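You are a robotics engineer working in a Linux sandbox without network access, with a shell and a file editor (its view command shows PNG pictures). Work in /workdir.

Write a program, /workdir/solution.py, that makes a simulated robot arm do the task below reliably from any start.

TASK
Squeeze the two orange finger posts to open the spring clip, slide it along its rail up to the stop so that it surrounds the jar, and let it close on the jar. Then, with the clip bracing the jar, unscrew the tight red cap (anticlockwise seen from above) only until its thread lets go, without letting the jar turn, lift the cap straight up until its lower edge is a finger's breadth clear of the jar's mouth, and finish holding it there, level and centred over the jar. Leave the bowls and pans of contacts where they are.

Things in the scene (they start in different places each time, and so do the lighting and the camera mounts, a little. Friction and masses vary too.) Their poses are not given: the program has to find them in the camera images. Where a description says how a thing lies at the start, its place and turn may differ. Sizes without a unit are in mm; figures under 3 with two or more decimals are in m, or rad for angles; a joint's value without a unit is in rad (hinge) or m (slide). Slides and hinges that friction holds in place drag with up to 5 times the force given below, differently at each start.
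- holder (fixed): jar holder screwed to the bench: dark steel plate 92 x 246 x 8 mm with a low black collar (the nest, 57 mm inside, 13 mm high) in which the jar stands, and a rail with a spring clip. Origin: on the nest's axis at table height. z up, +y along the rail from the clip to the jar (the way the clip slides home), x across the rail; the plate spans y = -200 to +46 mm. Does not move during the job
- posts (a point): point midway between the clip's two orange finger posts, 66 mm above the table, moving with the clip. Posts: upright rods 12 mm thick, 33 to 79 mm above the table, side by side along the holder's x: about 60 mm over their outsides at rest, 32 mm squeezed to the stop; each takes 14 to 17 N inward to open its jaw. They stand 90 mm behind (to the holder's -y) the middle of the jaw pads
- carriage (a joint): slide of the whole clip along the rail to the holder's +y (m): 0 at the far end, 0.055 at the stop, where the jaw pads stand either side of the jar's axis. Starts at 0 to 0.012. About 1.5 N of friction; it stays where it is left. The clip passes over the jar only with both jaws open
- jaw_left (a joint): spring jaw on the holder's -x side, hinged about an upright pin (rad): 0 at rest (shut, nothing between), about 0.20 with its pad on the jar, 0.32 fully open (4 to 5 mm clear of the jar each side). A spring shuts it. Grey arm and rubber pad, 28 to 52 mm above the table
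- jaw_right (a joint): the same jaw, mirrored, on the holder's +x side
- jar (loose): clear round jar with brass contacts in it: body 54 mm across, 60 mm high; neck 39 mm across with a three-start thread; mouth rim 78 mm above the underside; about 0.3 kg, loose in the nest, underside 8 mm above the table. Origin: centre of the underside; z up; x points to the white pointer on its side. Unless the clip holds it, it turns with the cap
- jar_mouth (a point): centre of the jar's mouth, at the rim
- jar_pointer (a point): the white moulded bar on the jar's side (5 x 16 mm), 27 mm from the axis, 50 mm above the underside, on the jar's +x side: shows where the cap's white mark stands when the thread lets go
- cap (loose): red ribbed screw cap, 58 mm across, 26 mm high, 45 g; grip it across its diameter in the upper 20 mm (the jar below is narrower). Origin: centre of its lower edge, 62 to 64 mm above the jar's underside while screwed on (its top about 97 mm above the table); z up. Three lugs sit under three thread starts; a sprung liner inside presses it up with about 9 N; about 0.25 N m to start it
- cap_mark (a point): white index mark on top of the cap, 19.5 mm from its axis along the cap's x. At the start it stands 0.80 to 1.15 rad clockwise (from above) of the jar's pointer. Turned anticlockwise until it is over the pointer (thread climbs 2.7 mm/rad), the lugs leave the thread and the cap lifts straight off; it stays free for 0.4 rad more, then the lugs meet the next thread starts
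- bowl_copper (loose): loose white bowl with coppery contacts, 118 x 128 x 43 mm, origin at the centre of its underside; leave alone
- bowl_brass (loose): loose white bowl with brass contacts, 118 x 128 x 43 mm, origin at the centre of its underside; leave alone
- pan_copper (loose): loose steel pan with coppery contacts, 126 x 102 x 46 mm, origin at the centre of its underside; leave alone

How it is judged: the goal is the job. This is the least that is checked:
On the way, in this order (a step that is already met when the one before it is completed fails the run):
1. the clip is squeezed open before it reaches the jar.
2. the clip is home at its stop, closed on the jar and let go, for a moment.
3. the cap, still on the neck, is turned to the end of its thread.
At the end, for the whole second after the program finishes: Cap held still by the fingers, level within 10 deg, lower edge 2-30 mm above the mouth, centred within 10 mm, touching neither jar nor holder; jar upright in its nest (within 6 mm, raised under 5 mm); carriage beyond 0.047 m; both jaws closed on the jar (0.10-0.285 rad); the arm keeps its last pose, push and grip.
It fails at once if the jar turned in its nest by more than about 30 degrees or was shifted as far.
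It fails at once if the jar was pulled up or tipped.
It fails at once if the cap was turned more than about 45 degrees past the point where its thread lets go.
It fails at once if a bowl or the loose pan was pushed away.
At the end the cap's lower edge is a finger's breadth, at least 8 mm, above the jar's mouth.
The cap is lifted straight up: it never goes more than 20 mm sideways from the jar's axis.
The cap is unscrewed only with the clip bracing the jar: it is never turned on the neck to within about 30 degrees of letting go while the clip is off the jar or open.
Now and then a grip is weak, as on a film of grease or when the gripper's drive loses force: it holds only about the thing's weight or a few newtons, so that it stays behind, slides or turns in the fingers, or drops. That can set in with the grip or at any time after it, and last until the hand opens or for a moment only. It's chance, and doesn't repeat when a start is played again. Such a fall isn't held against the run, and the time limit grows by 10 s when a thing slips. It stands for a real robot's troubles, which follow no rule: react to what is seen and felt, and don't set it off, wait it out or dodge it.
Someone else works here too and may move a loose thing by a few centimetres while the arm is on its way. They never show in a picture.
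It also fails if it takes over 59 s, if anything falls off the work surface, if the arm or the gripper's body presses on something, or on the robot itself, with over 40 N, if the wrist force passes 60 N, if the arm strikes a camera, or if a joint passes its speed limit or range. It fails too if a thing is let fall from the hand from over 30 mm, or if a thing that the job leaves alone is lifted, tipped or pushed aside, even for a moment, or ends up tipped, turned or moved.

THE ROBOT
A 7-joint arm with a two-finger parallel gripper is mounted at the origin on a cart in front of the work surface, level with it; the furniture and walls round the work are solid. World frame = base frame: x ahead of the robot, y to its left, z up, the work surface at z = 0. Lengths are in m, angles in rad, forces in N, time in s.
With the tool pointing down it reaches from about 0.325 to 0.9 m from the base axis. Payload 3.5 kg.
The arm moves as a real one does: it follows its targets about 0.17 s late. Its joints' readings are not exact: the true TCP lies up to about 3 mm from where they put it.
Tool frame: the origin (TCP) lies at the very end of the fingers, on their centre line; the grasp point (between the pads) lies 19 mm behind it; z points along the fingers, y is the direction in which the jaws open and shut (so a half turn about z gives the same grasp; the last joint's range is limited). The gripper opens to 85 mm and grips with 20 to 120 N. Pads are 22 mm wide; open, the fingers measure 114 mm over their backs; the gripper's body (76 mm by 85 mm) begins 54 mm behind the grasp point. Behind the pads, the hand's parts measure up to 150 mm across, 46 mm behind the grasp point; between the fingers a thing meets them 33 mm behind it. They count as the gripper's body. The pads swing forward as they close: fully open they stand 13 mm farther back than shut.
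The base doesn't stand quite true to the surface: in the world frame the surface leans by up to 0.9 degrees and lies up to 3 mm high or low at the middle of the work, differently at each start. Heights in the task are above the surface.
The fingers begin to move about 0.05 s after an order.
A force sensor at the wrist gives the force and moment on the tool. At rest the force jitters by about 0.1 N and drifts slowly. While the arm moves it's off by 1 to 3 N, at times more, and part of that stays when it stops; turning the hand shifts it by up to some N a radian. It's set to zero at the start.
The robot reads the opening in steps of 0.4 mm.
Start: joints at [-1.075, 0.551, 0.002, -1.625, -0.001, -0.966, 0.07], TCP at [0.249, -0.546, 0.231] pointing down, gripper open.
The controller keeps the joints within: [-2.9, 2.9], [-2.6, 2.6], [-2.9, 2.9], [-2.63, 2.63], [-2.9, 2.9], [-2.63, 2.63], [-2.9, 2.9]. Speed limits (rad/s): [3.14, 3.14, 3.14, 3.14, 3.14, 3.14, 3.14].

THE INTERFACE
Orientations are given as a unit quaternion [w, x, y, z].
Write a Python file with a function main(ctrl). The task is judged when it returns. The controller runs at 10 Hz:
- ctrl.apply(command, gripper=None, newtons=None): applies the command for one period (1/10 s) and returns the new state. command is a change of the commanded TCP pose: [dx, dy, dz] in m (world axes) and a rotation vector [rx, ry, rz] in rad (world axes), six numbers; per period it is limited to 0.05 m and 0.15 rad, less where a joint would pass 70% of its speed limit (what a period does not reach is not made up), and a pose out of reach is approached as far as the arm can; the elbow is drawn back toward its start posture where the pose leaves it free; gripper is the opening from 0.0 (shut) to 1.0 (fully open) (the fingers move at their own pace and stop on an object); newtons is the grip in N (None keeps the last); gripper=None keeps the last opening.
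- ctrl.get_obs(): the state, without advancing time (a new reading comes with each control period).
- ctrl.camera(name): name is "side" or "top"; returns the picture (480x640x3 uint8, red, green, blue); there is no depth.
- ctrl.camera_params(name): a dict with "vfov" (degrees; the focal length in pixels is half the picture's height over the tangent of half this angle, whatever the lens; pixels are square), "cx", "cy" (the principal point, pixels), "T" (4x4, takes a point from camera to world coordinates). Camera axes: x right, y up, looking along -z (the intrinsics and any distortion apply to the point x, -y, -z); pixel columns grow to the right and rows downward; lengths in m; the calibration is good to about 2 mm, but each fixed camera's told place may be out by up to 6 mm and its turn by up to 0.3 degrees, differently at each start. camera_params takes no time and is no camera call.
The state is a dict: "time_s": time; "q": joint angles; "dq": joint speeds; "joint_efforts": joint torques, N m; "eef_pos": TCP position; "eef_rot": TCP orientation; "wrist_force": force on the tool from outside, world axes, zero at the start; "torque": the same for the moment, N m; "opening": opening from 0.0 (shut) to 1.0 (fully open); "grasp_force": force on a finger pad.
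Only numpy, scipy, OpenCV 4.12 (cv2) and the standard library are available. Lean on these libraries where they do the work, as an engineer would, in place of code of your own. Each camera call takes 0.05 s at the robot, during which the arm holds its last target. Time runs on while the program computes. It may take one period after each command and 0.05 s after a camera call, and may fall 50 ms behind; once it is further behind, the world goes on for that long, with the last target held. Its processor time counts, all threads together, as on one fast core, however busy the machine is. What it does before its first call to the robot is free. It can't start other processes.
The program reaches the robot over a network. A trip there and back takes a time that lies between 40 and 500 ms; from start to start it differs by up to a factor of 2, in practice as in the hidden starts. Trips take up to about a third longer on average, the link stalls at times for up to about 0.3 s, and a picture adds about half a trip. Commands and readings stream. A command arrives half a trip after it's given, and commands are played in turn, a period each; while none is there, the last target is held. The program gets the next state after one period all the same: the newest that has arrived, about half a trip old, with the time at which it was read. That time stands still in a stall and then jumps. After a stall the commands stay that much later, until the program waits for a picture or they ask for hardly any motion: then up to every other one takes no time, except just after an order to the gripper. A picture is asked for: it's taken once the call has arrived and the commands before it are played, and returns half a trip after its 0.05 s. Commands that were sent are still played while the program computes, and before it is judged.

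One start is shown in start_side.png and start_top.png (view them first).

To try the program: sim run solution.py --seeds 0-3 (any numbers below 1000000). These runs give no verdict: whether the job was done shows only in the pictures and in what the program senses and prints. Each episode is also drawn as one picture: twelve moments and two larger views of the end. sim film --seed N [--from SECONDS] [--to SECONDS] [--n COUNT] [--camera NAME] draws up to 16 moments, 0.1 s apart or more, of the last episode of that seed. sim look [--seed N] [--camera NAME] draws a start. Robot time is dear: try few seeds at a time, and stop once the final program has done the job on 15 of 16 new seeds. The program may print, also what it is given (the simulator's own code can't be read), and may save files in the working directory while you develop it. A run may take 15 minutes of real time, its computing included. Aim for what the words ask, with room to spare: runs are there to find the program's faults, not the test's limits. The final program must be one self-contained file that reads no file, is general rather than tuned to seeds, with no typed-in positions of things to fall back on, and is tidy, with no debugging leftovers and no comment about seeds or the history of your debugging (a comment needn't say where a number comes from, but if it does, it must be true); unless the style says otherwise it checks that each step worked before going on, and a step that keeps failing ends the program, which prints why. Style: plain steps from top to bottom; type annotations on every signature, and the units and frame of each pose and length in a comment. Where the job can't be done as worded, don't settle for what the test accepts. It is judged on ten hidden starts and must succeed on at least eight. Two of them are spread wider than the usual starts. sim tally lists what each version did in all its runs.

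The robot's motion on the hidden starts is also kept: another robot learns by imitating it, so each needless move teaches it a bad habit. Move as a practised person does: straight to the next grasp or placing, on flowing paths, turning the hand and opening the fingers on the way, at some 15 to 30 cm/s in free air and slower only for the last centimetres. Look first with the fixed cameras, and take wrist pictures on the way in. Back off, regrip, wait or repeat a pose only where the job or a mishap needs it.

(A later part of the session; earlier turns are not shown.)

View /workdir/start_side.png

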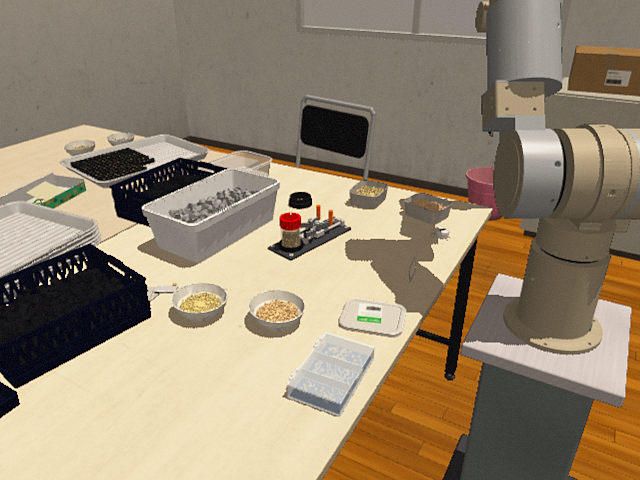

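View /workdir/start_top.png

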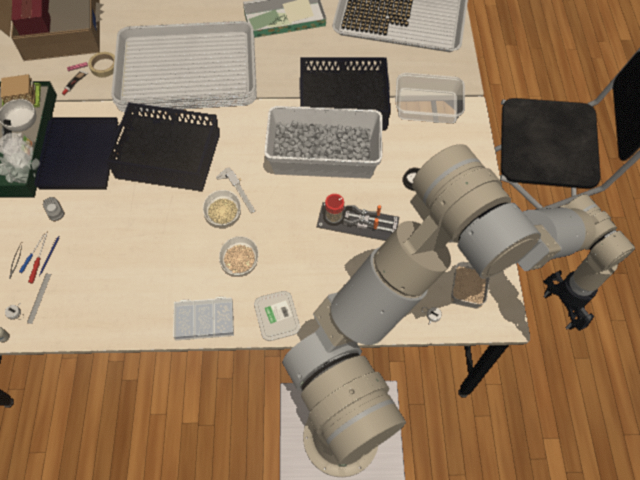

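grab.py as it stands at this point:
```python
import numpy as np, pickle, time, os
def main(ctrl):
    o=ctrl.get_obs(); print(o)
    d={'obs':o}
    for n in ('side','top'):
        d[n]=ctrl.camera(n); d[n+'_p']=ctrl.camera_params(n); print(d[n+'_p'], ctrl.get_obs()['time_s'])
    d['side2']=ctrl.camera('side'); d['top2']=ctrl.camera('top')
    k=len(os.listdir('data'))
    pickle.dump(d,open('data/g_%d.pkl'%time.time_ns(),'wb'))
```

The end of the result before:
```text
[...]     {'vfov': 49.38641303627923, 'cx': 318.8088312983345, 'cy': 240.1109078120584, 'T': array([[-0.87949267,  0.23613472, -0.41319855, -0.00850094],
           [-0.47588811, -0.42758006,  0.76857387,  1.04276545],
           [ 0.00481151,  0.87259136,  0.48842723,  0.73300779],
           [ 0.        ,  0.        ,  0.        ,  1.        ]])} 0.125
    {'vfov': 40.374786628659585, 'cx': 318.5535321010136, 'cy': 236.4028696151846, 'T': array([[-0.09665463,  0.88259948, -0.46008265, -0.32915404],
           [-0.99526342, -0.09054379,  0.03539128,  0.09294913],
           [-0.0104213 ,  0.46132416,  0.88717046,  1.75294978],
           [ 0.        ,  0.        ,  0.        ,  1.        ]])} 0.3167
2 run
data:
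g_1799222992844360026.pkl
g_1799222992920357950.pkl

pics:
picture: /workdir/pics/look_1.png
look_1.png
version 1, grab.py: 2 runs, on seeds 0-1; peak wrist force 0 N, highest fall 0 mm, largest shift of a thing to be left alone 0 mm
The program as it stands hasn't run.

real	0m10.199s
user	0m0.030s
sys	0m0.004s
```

```bash
cd /workdir; sed -i 's/print(o)/pass/; s/; print(d\[n.*$//' grab.py; sed -i "s/^    d\['side2.*//" grab.py; sed -i "s/    k=len.*/    print(o['eef_pos'], d['side_p']['T'][:3,3])/" grab.py; sim run grab.py --seeds 2-13 | grep -v peaks; ls data
cat > mont.py <<'E'
import pickle,glob,cv2,numpy as np
fs=sorted(glob.glob('data/g_*.pkl'))
D=[pickle.load(open(f,'rb')) for f in fs]
for i,d in enumerate(D): print(i,d['obs']['eef_pos'],d['side_p']['T'][:3,3])
for n,(x0,y0,w,h) in (('side',(190,150,240,170)),('top',(240,130,240,170))):
    t=[cv2.resize(d[n][y0:y0+h,x0:x0+w,::-1],None,fx=2,fy=2,interpolation=cv2.INTER_CUBIC) for d in D]
    while len(t)%4: t.append(t[0]*0)
    cv2.imwrite(f'm_{n}.png',np.vstack([np.hstack(t[i:i+4]) for i in range(0,len(t),4)]))
E
python3 mont.py
```

View /workdir/m_side.png

View /workdir/m_top.png

```text
seed 2: ran (1.67 s)
  printed:
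    [ 0.24814185 -0.54192435  0.22417983] [-0.01440817  1.02955756  0.73029796]
seed 3: ran (1.67 s)
  printed:
    [ 0.25025474 -0.54540968  0.23108574] [-0.04618176  1.03156964  0.71165602]
seed 4: ran (1.62 s)
  printed:
    [ 0.2494209  -0.54466675  0.22584371] [-0.02211049  1.04536982  0.73286387]
seed 5: ran (1.81 s)
  printed:
    [ 0.24812672 -0.54188633  0.2241915 ] [-0.00641627  1.02270915  0.72491656]
seed 6: ran (1.59 s)
  printed:
    [ 0.24995434 -0.54553819  0.23110982] [-0.0244544   1.03019819  0.73918816]
seed 7: ran (1.58 s)
  printed:
    [ 0.24821456 -0.54189325  0.22417074] [-0.03829638  1.00959635  0.70714136]
seed 8: ran (1.68 s)
  printed:
    [ 0.24851063 -0.54284107  0.22936302] [-0.00288964  1.04617426  0.7220672 ]
seed 9: ran (1.54 s)
  printed:
    [ 0.2478935  -0.54203783  0.22416662] [-0.00922068  1.0212424   0.7102748 ]
seed 10: ran (1.56 s)
  printed:
    [ 0.24795343 -0.54196581  0.22419404] [-0.01330484  1.05338187  0.71676223]
seed 11: ran (1.61 s)
  printed:
    [ 0.24955308 -0.54463689  0.22578648] [-0.0339907   1.03793768  0.69755769]
seed 12: ran (1.58 s)
  printed:
    [ 0.24866551 -0.54286446  0.22937115] [-0.01932856  1.03077676  0.71183224]
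seed 13: ran (1.61 s)
  printed:
    [ 0.24796242 -0.54197224  0.2241884 ] [-0.00185322  1.01648744  0.71722076]
12 run
g_1799222992844360026.pkl
g_1799222992920357950.pkl
g_1799223013779326179.pkl
g_1799223014215537751.pkl
g_1799223015982291225.pkl
g_1799223016283346030.pkl
g_1799223021521078647.pkl
g_1799223024287641246.pkl
g_1799223024531708800.pkl
g_1799223024937146140.pkl
g_1799223028507649534.pkl
g_1799223030841696843.pkl
g_1799223030906866730.pkl
g_1799223032037242888.pkl
0 [ 0.24991331 -0.54555856  0.23110972] [-0.00850094  1.04276545  0.73300779]
1 [ 0.24809358 -0.54194335  0.22418156] [-0.03497049  1.03124091  0.71489338]
2 [ 0.24814185 -0.54192435  0.22417983] [-0.01440817  1.02955756  0.73029796]
3 [ 0.25025474 -0.54540968  0.23108574] [-0.04618176  1.03156964  0.71165602]
4 [ 0.24812672 -0.54188633  0.2241915 ] [-0.00641627  1.02270915  0.72491656]
5 [ 0.2494209  -0.54466675  0.22584371] [-0.02211049  1.04536982  0.73286387]
6 [ 0.24995434 -0.54553819  0.23110982] [-0.0244544   1.03019819  0.73918816]
7 [ 0.24821456 -0.54189325  0.22417074] [-0.03829638  1.00959635  0.70714136]
8 [ 0.24851063 -0.54284107  0.22936302] [-0.00288964  1.04617426  0.7220672 ]
9 [ 0.2478935  -0.54203783  0.22416662] [-0.00922068  1.0212424   0.7102748 ]
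10 [ 0.24795343 -0.54196581  0.22419404] [-0.01330484  1.05338187  0.71676223]
11 [ 0.24955308 -0.54463689  0.22578648] [-0.0339907   1.03793768  0.69755769]
12 [ 0.24866551 -0.54286446  0.22937115] [-0.01932856  1.03077676  0.71183224]
13 [ 0.24796242 -0.54197224  0.2241884 ] [-0.00185322  1.01648744  0.71722076]
```

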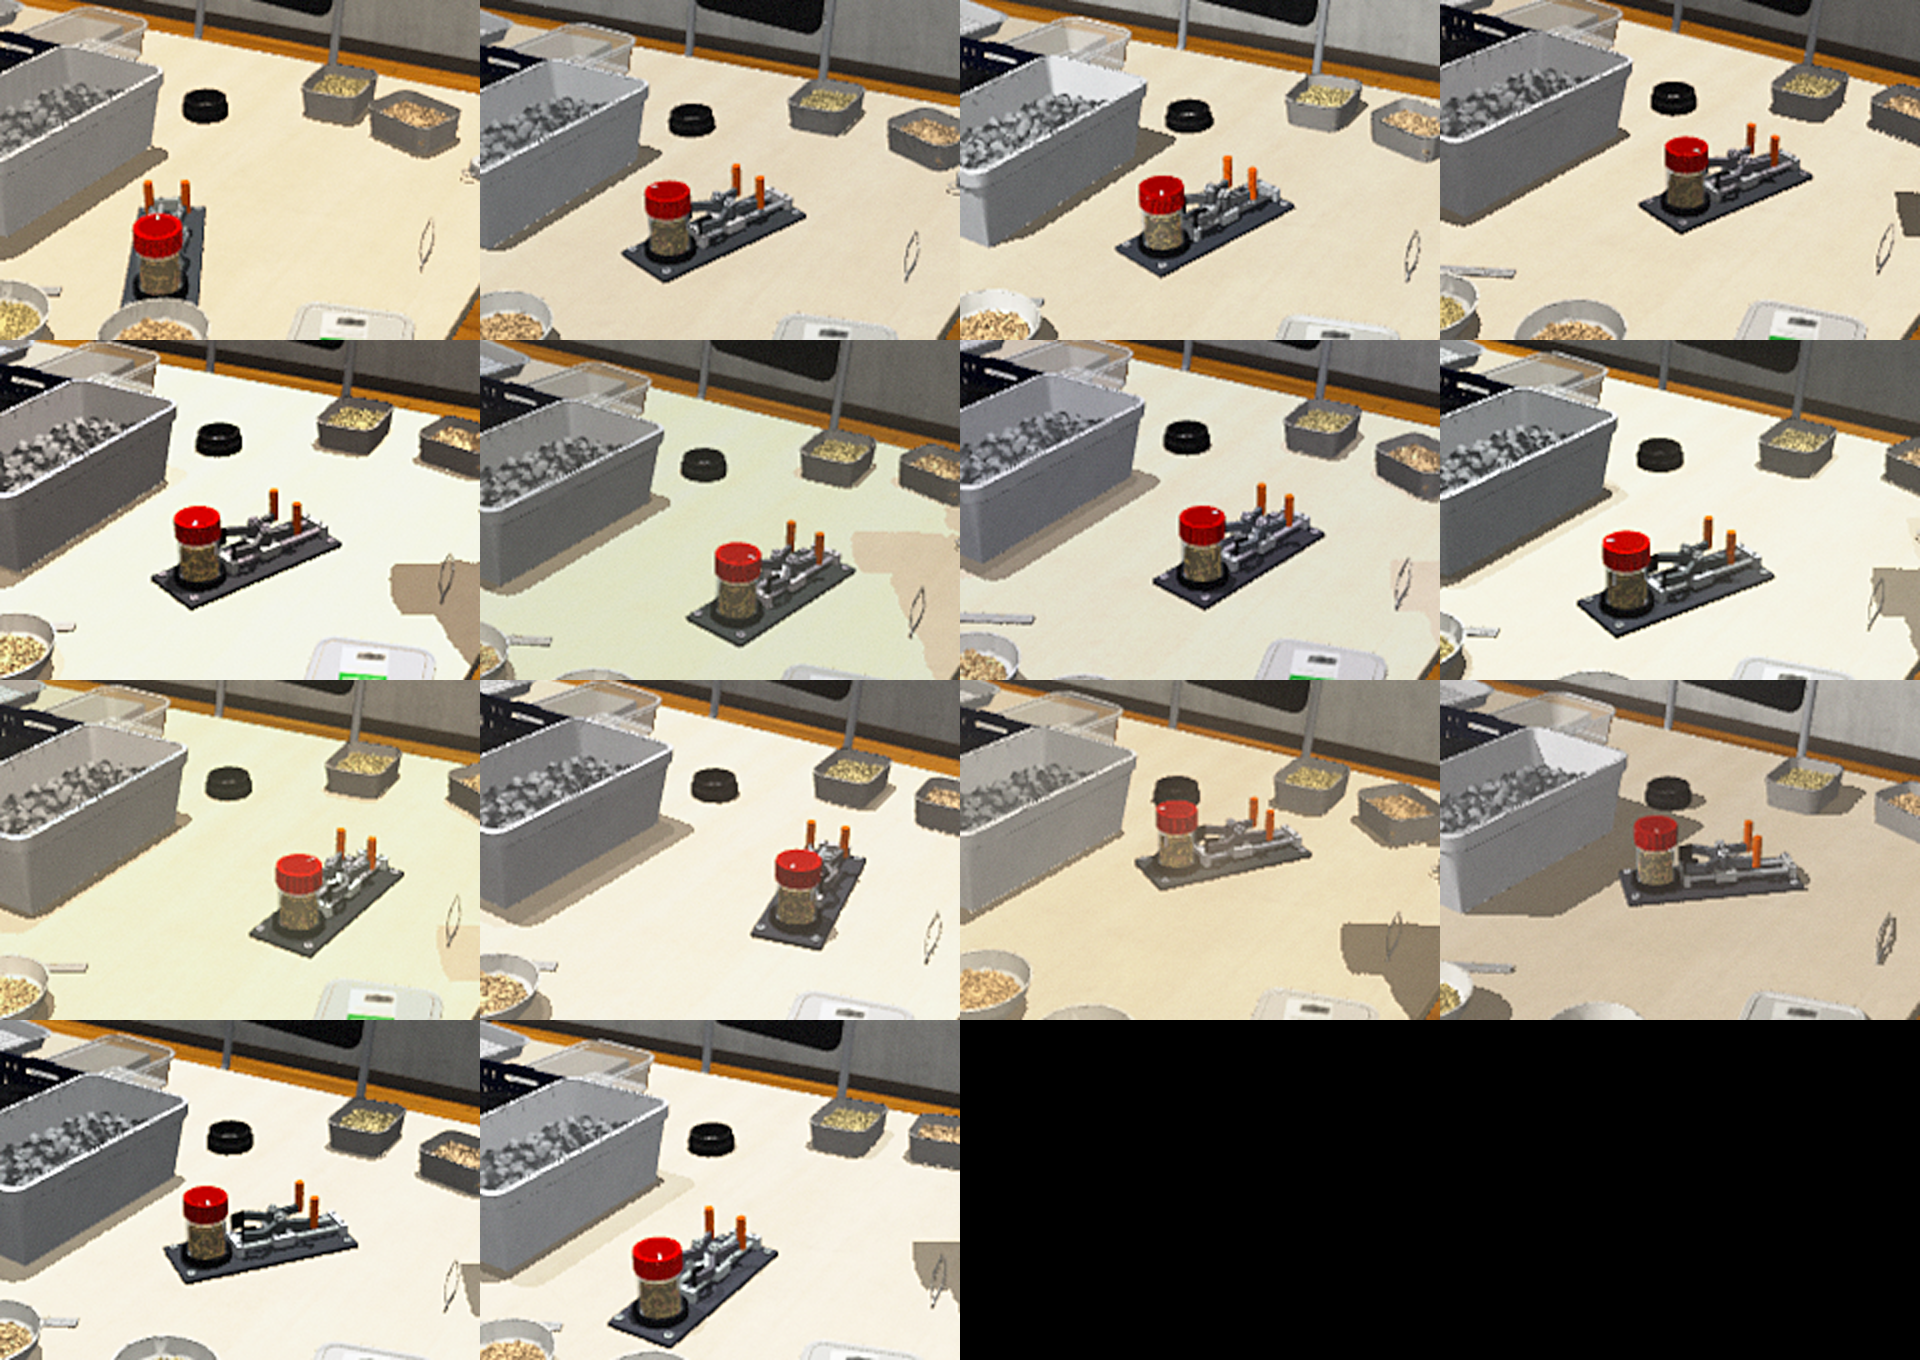

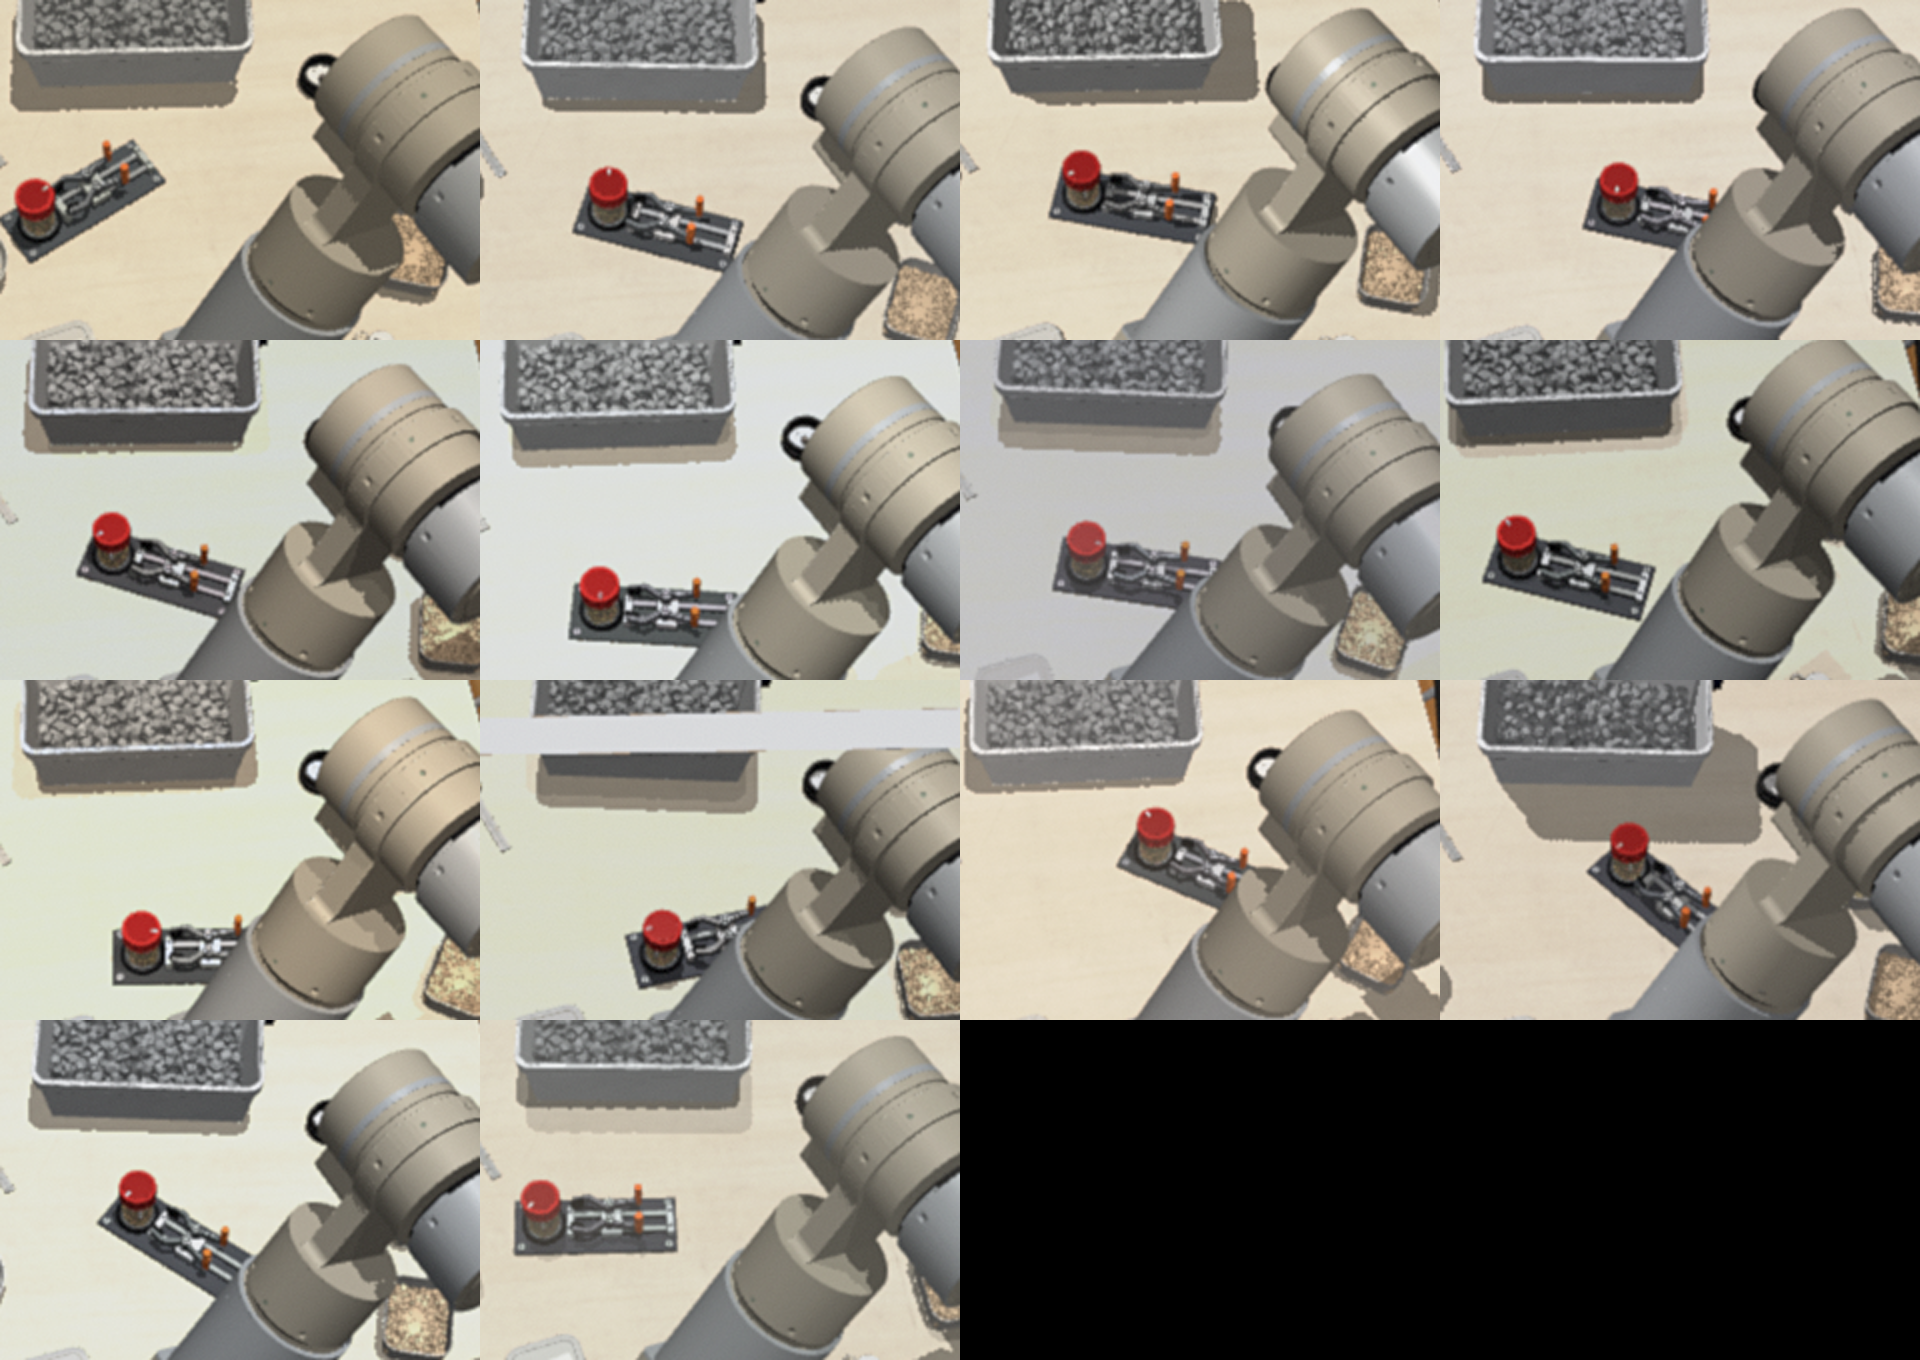

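```bash
cd /workdir; cat > mont2.py <<'E'
import pickle,glob,cv2,numpy as np
fs=sorted(glob.glob('data/g_*.pkl'))
D=[pickle.load(open(f,'rb')) for f in fs]
def cap(im):
    f=im.astype(int); m=((f[...,0]>1.9*f[...,1])&(f[...,0]>1.9*f[...,2])&(f[...,0]>70)&(abs(f[...,1]-f[...,2])<20)).astype(np.uint8)
    m[:130]=0;m[:,:200]=0;m[:,440:]=0;m[330:]=0
    n,l,s,c=cv2.connectedComponentsWithStats(m); k=1+np.argmax(s[1:,4]); return c[k]
for n in('side','top'):
    t=[]
    for d in D[:12]:
        u,v=cap(d[n]).astype(int)
        t.append(cv2.resize(d[n][v-35:v+40,u-25:u+75,::-1],None,fx=6,fy=6,interpolation=cv2.INTER_NEAREST))
    cv2.imwrite(f'm_{n}.png',np.vstack([np.hstack(t[i:i+3]) for i in range(0,len(t),3)]))
cv2.imwrite('g9.png',np.hstack([D[9]['top'],D[9]['side']])[...,::-1])
E
python3 mont2.py
```

View /workdir/m_side.png

View /workdir/m_top.png

View /workdir/g9.png

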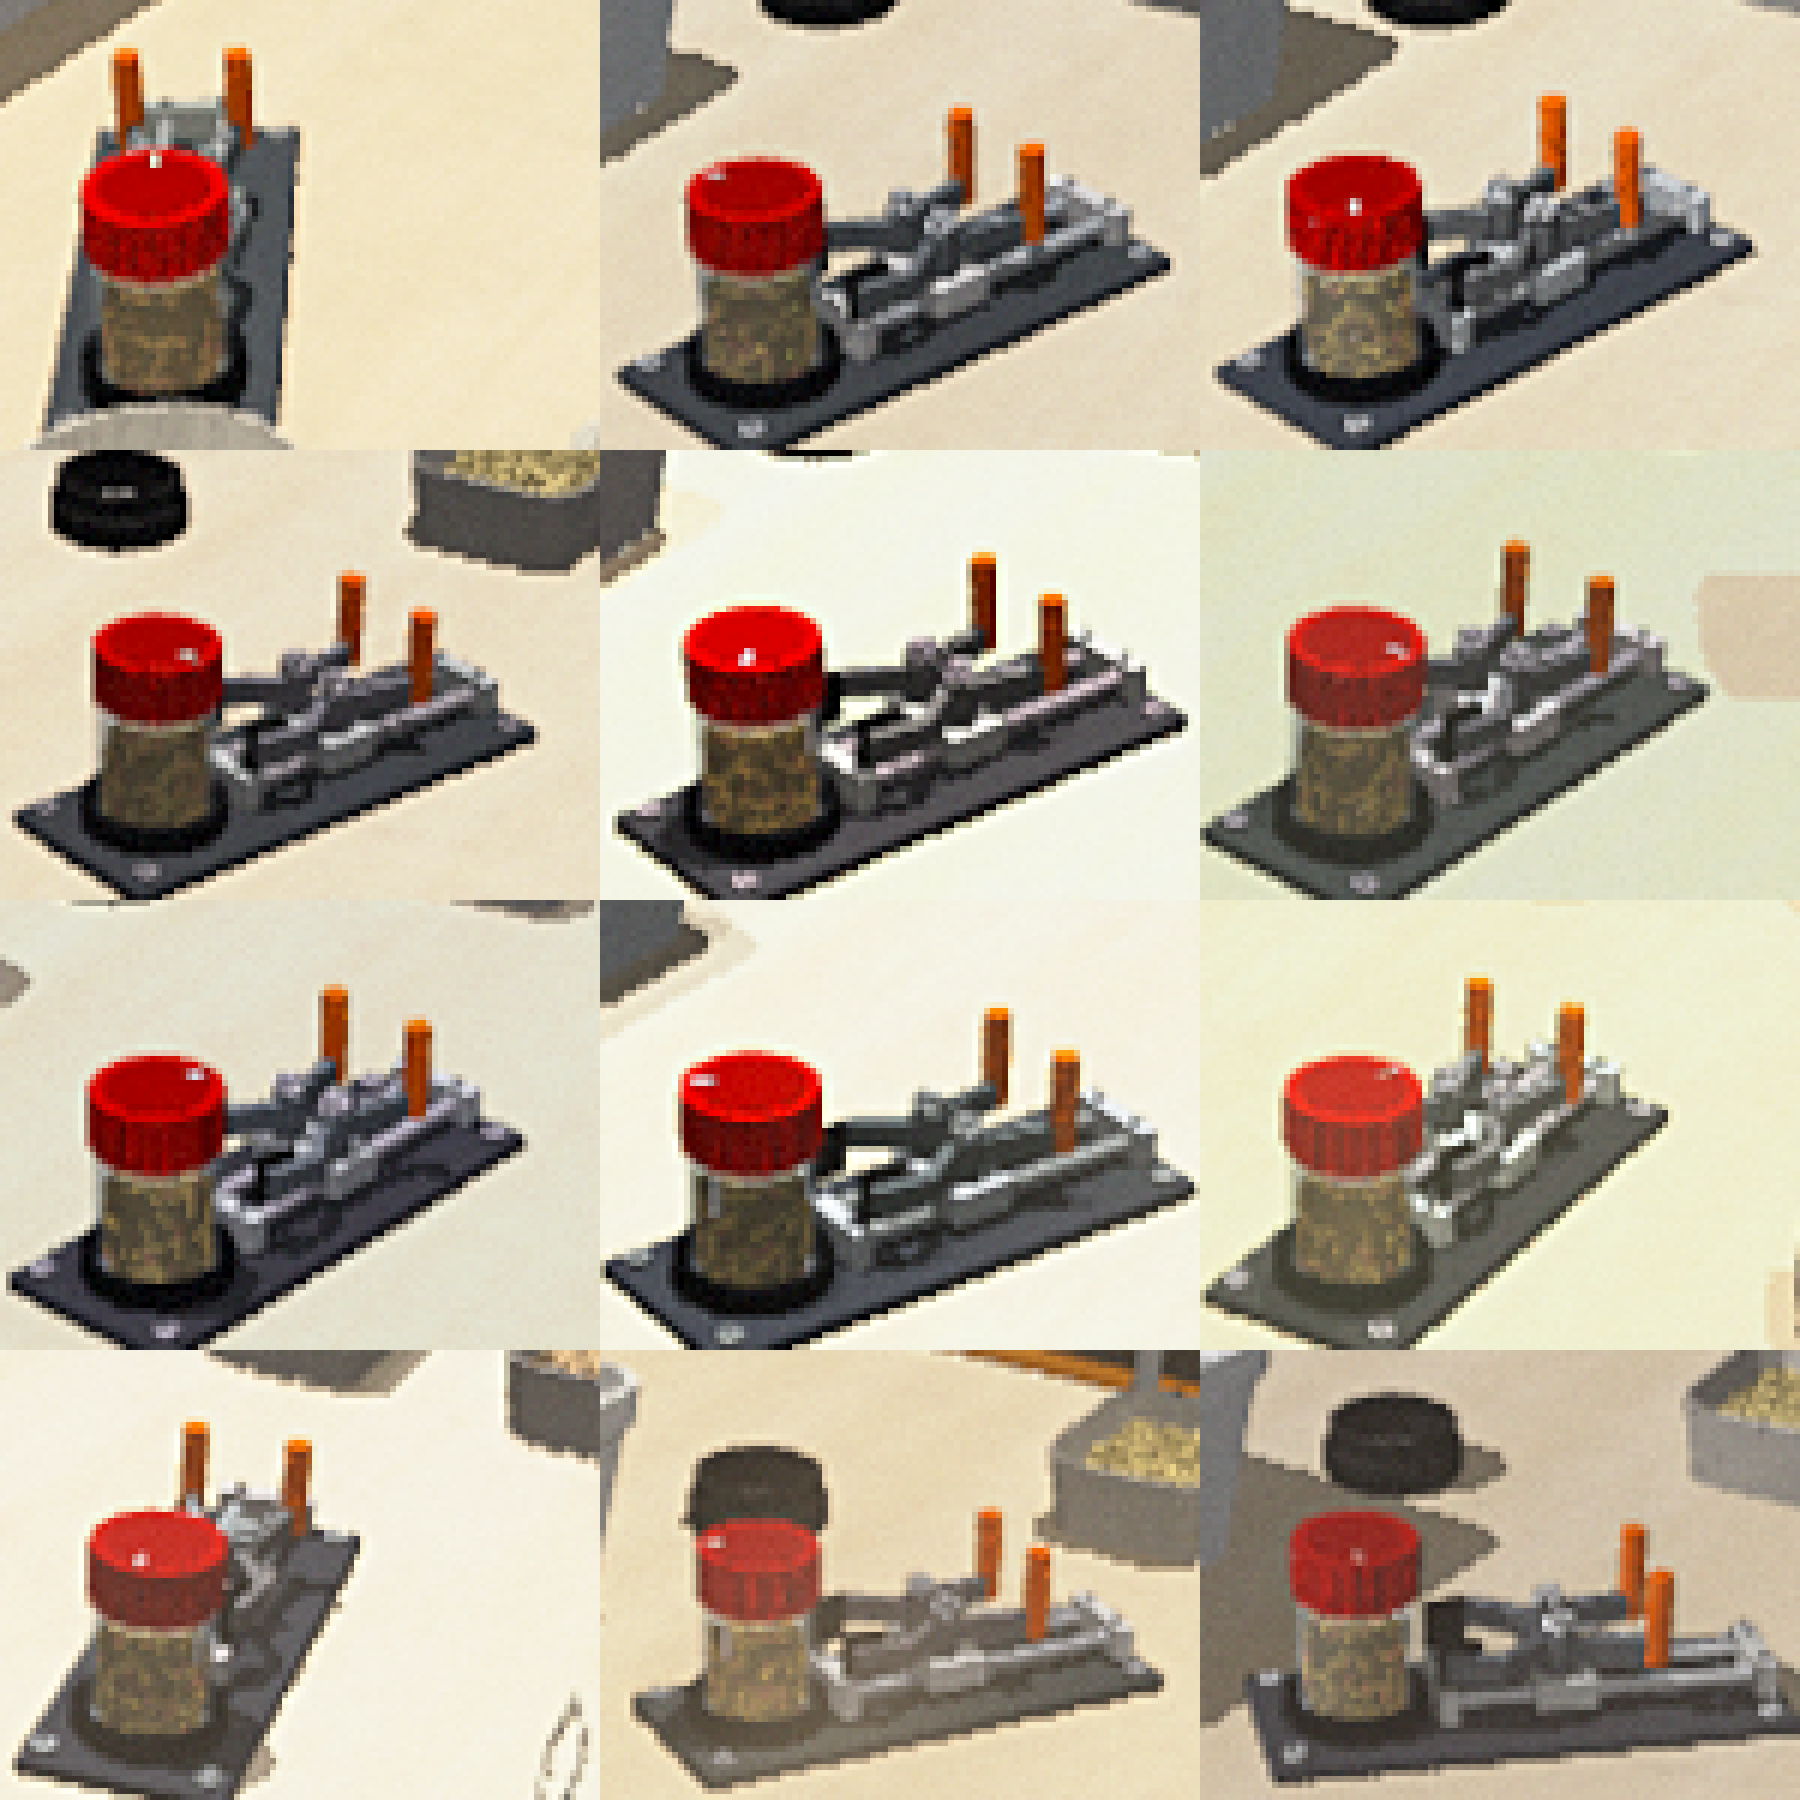

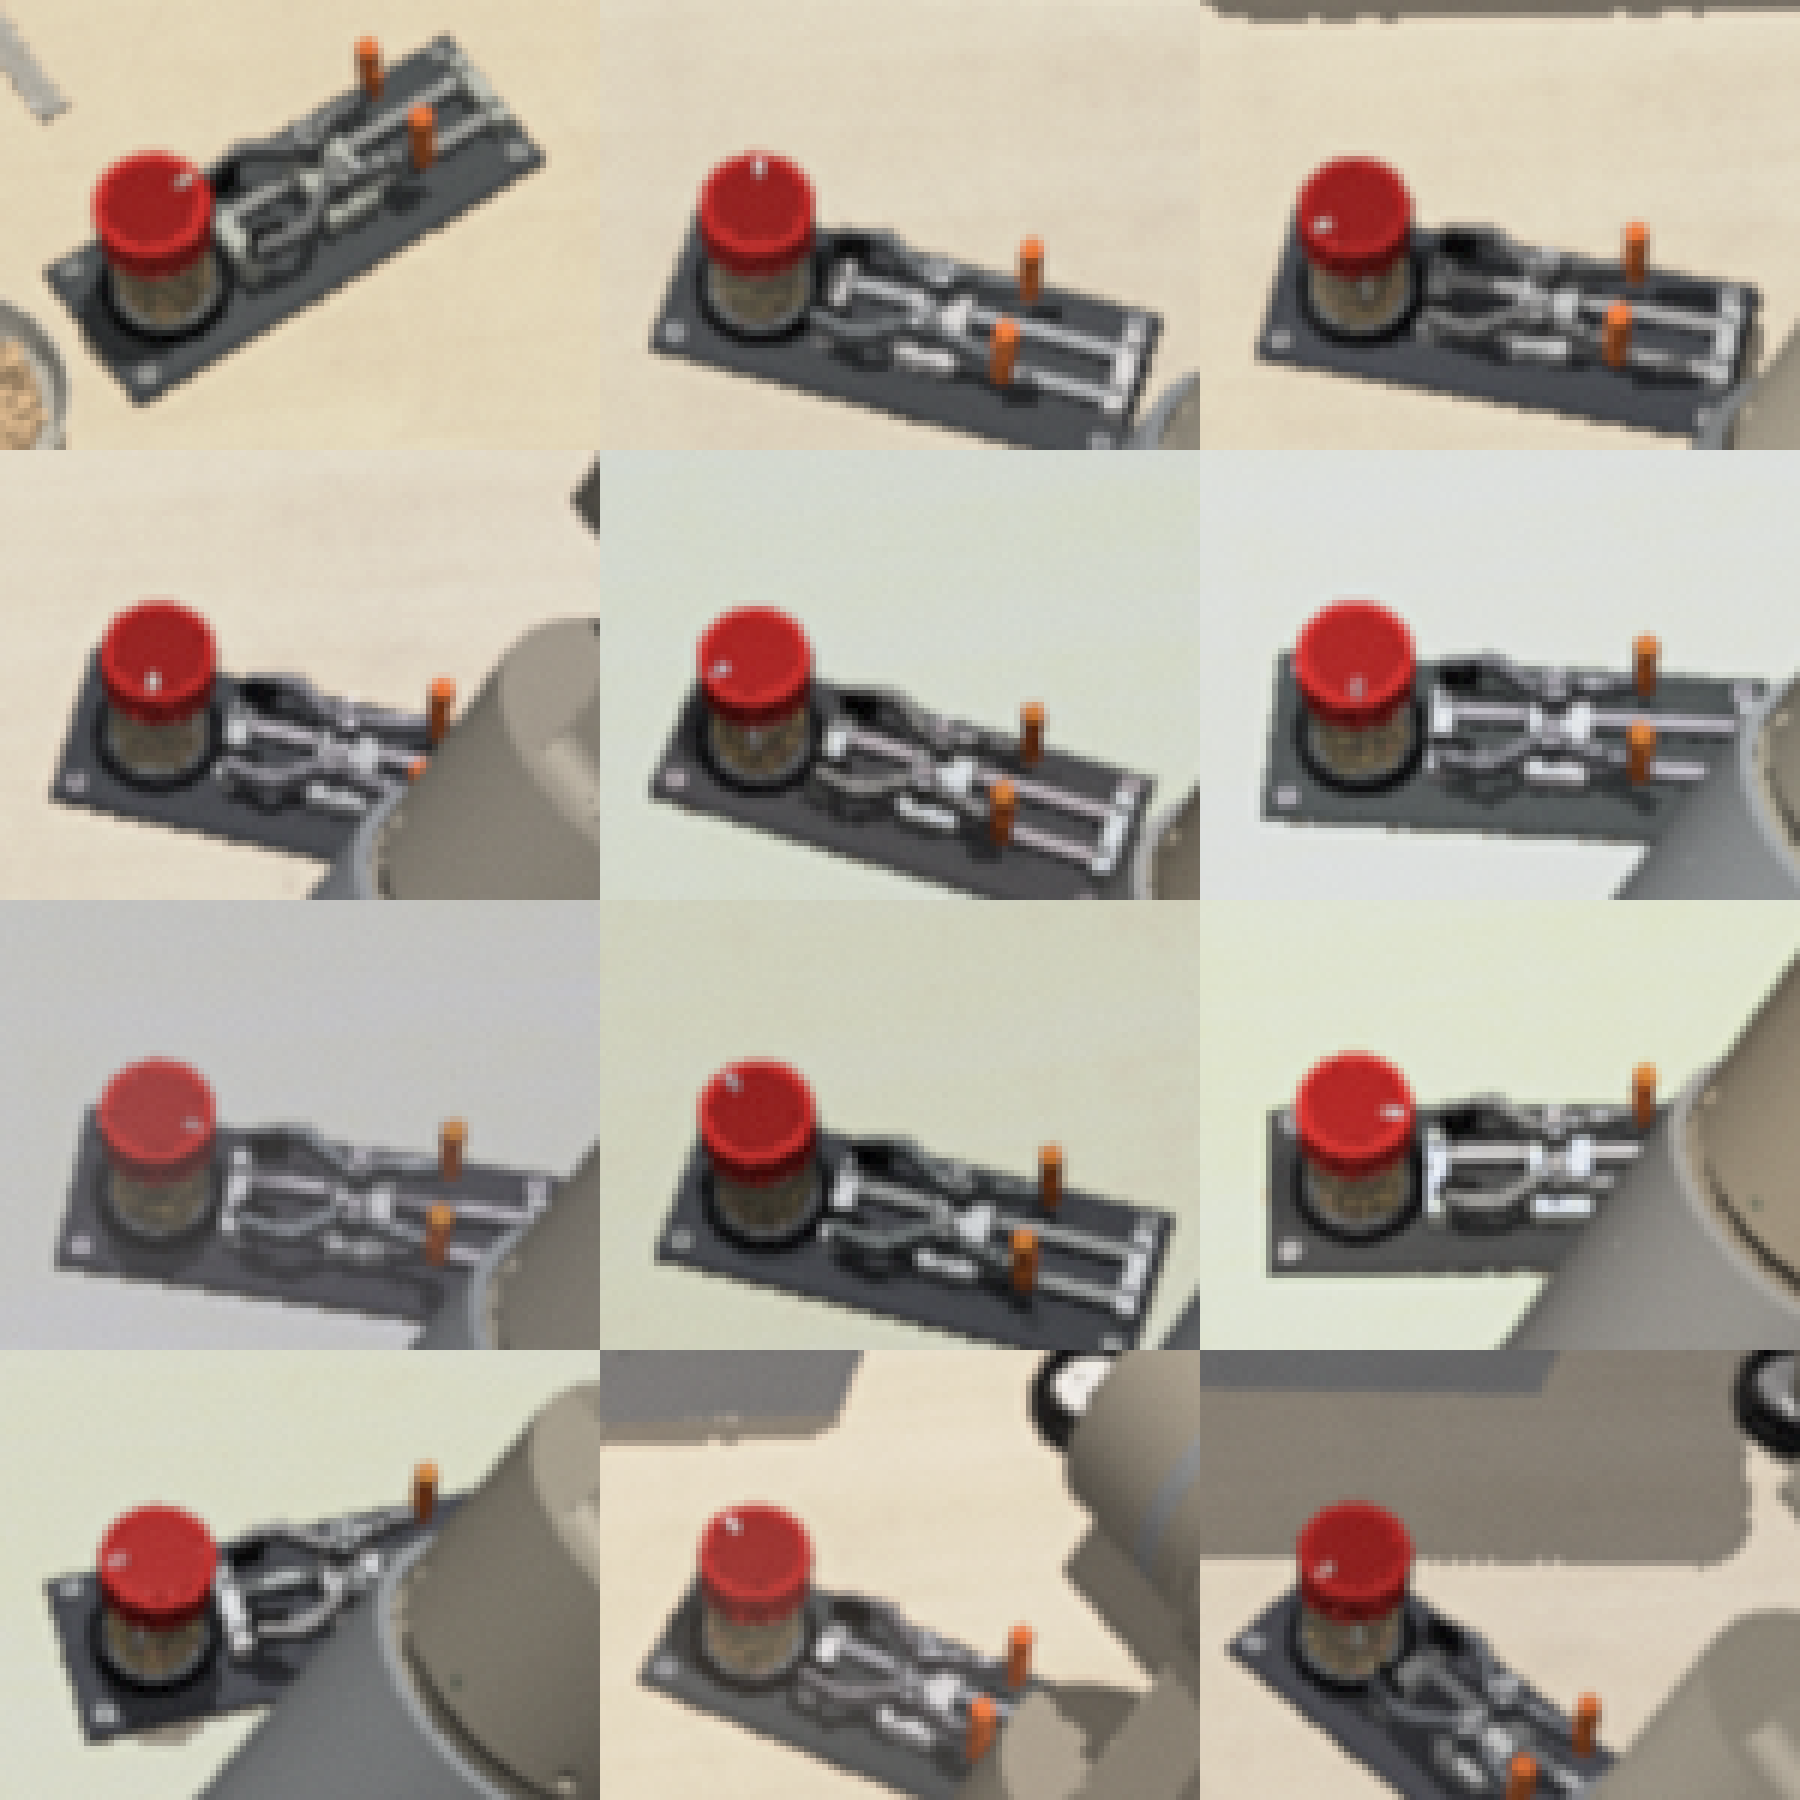

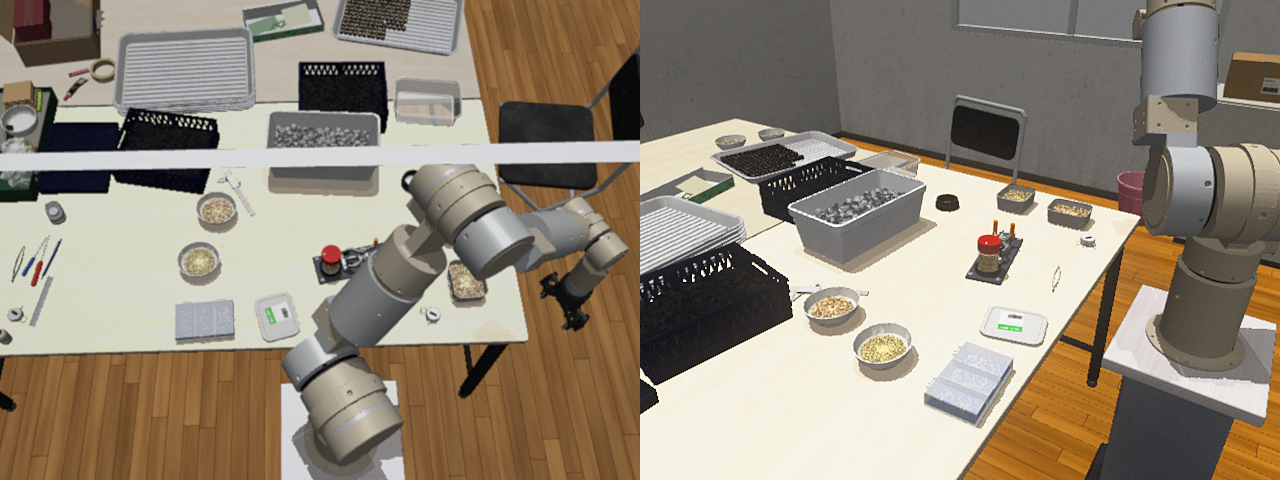

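```bash
cd /workdir; for s in $(seq 20 43); do sim look --seed $s >/dev/null; done; ls pics | head -40; python3 -c "
import cv2,glob,numpy as np
fs=sorted(glob.glob('pics/look_*.png'),key=lambda f:int(f[10:-4]))[1:]
t=[cv2.imread(f) for f in fs];print(t[0].shape)
t=[cv2.resize(i,(640,int(640*i.shape[0]/i.shape[1])),interpolation=cv2.INTER_AREA) for i in t]
cv2.imwrite('m.png',np.vstack([np.hstack(t[i:i+3]) for i in range(0,24,3)]))"
cat > px.py <<'E'
import pickle,glob,cv2,numpy as np
D=[pickle.load(open(f,'rb')) for f in sorted(glob.glob('data/g_*.pkl'))]
t=[]
for d in D[:12]:
  for n in('side','top'):
    h=cv2.cvtColor(d[n],cv2.COLOR_RGB2HSV)[140:320,200:440]
    H,S,V=[h[...,i].astype(int) for i in range(3)]
    red=((H<4)|(H>172))&(S>110)&(V>50); org=(H>=4)&(H<20)&(S>135)&(V>70)
    o=d[n][140:320,200:440]//3; o[red]=(255,0,0); o[org]=(0,255,0); t.append(o[...,::-1])
cv2.imwrite('m2.png',cv2.resize(np.vstack([np.hstack(t[i:i+4]) for i in range(0,24,4)]),None,fx=2,fy=2,interpolation=0))
E
python3 px.py
```

View /workdir/m.png

View /workdir/m2.png

```text
look_1.png
look_10.png
look_11.png
look_12.png
look_13.png
look_14.png
look_15.png
look_16.png
look_17.png
look_18.png
look_19.png
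look_2.png
look_20.png
look_21.png
look_22.png
look_23.png
look_24.png
look_25.png
look_3.png
look_4.png
look_5.png
look_6.png
look_7.png
look_8.png
look_9.png
(480, 640, 3)
```

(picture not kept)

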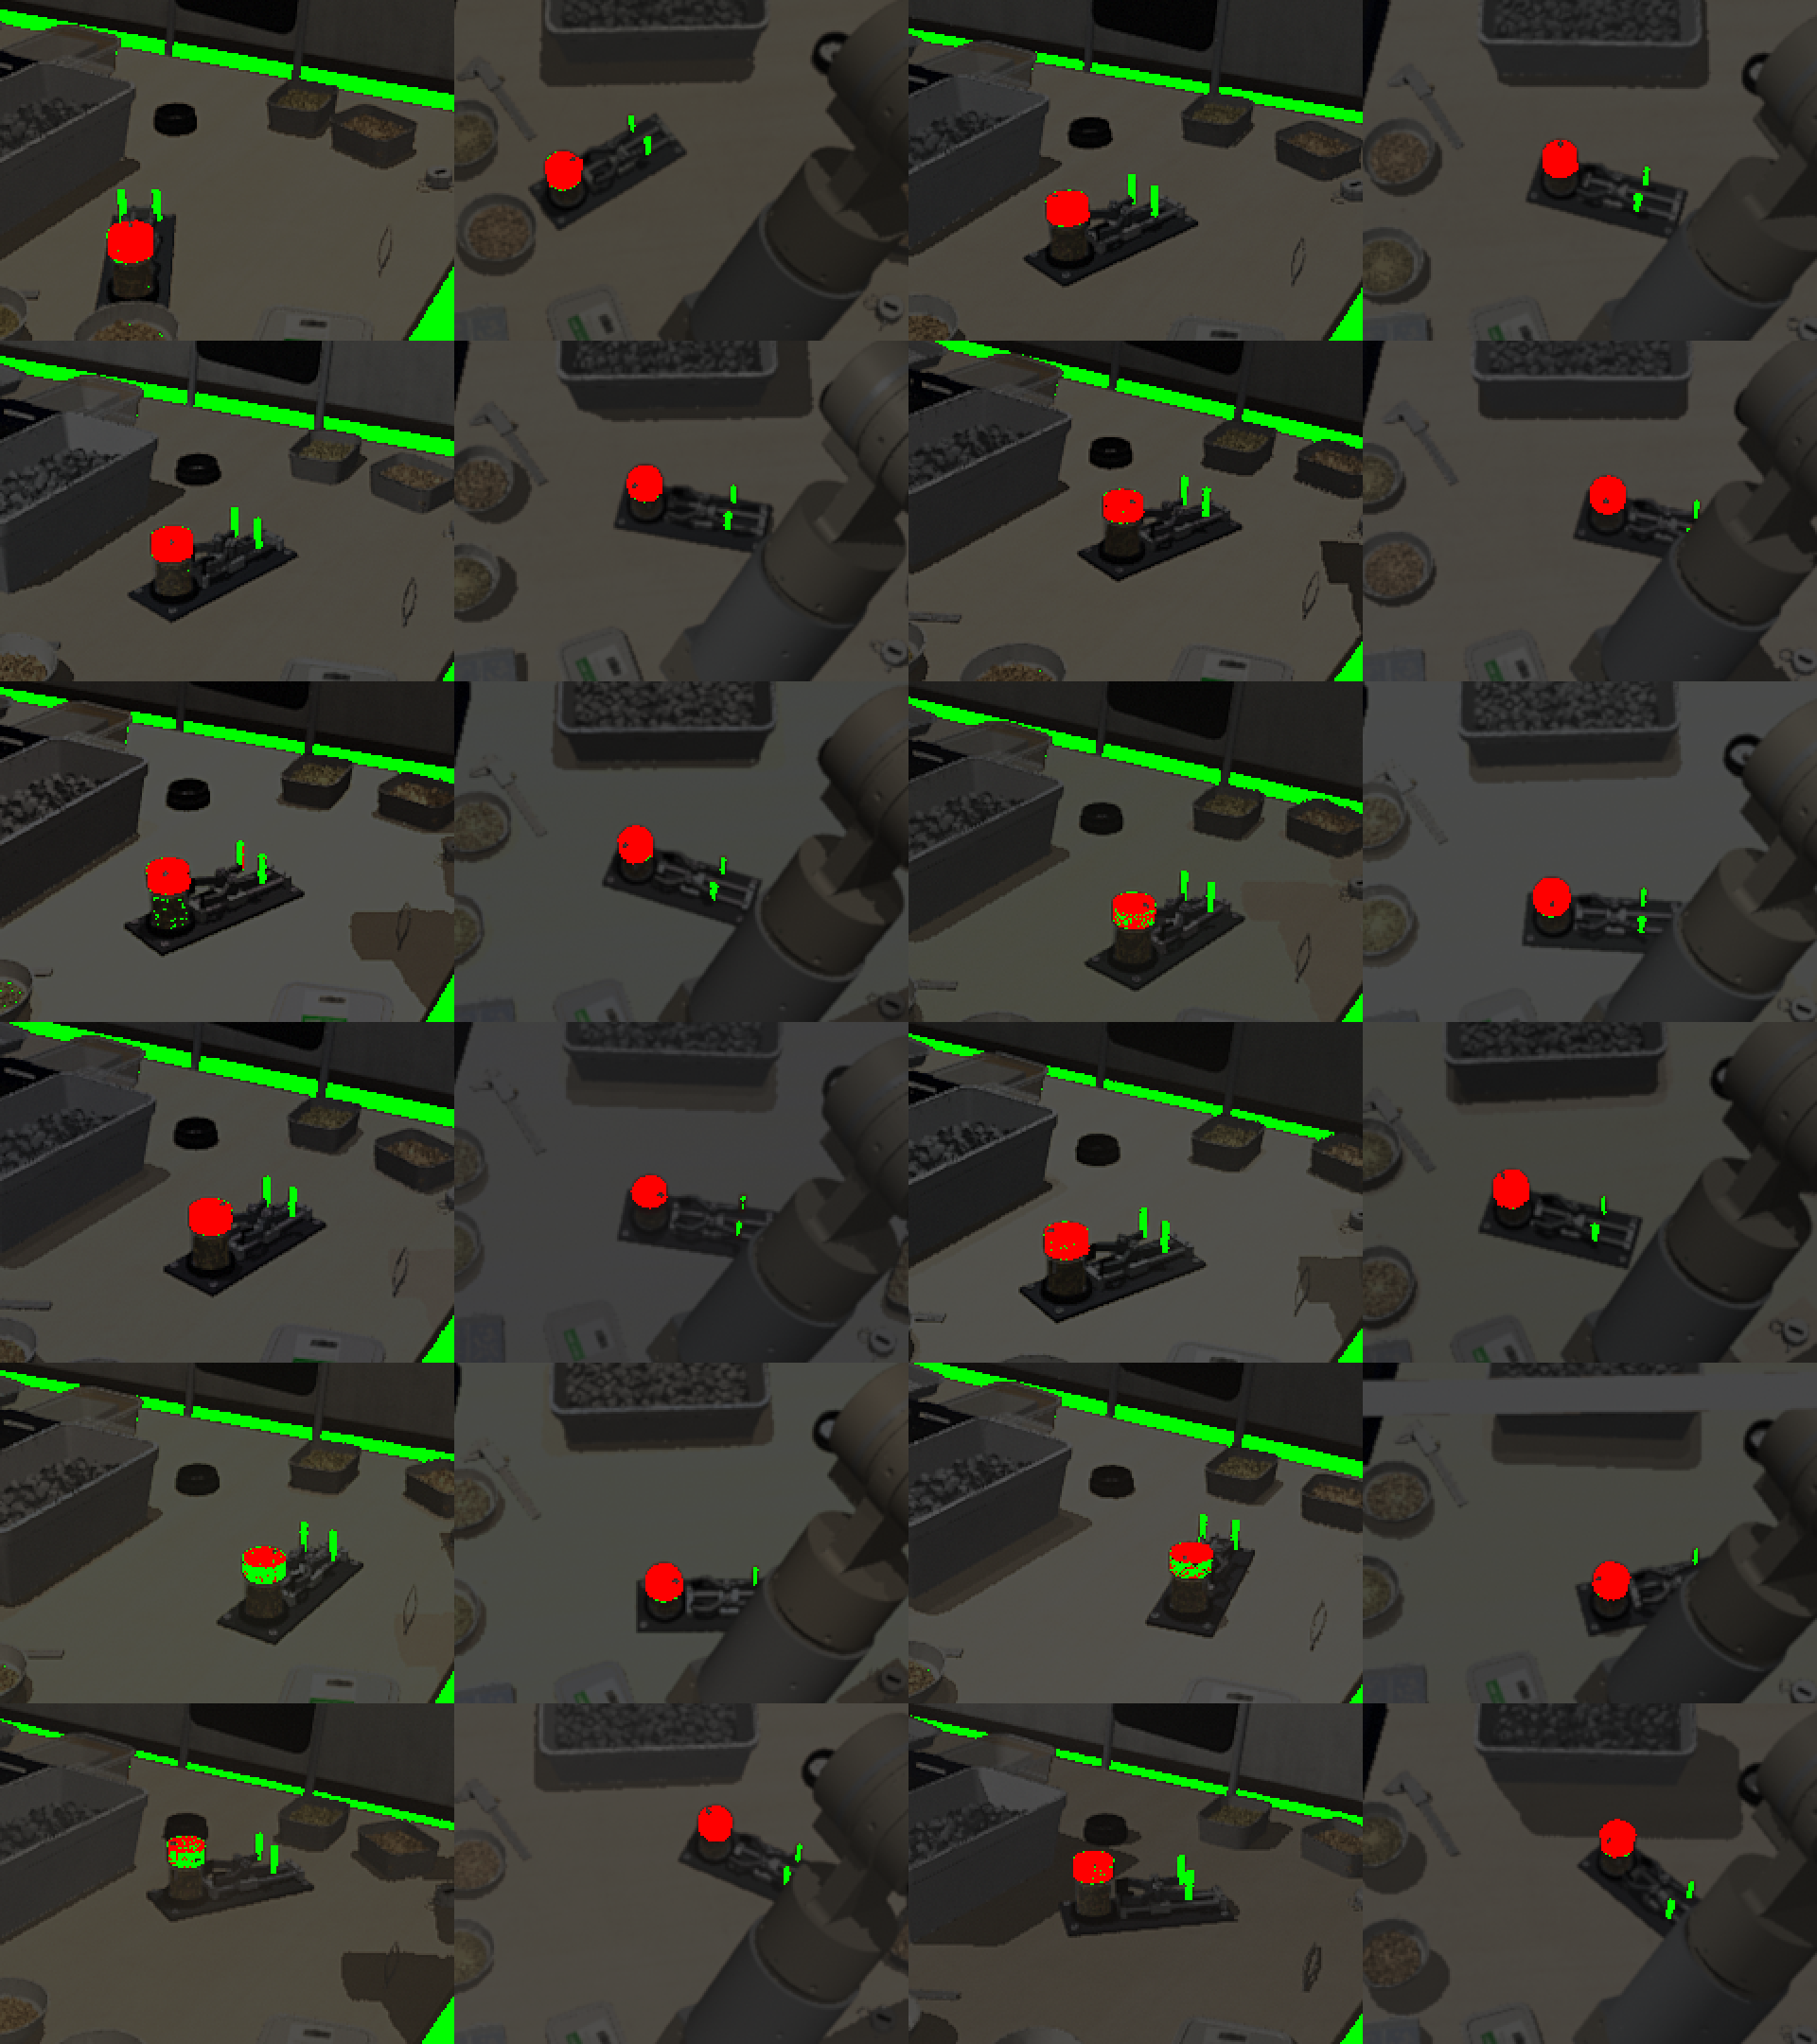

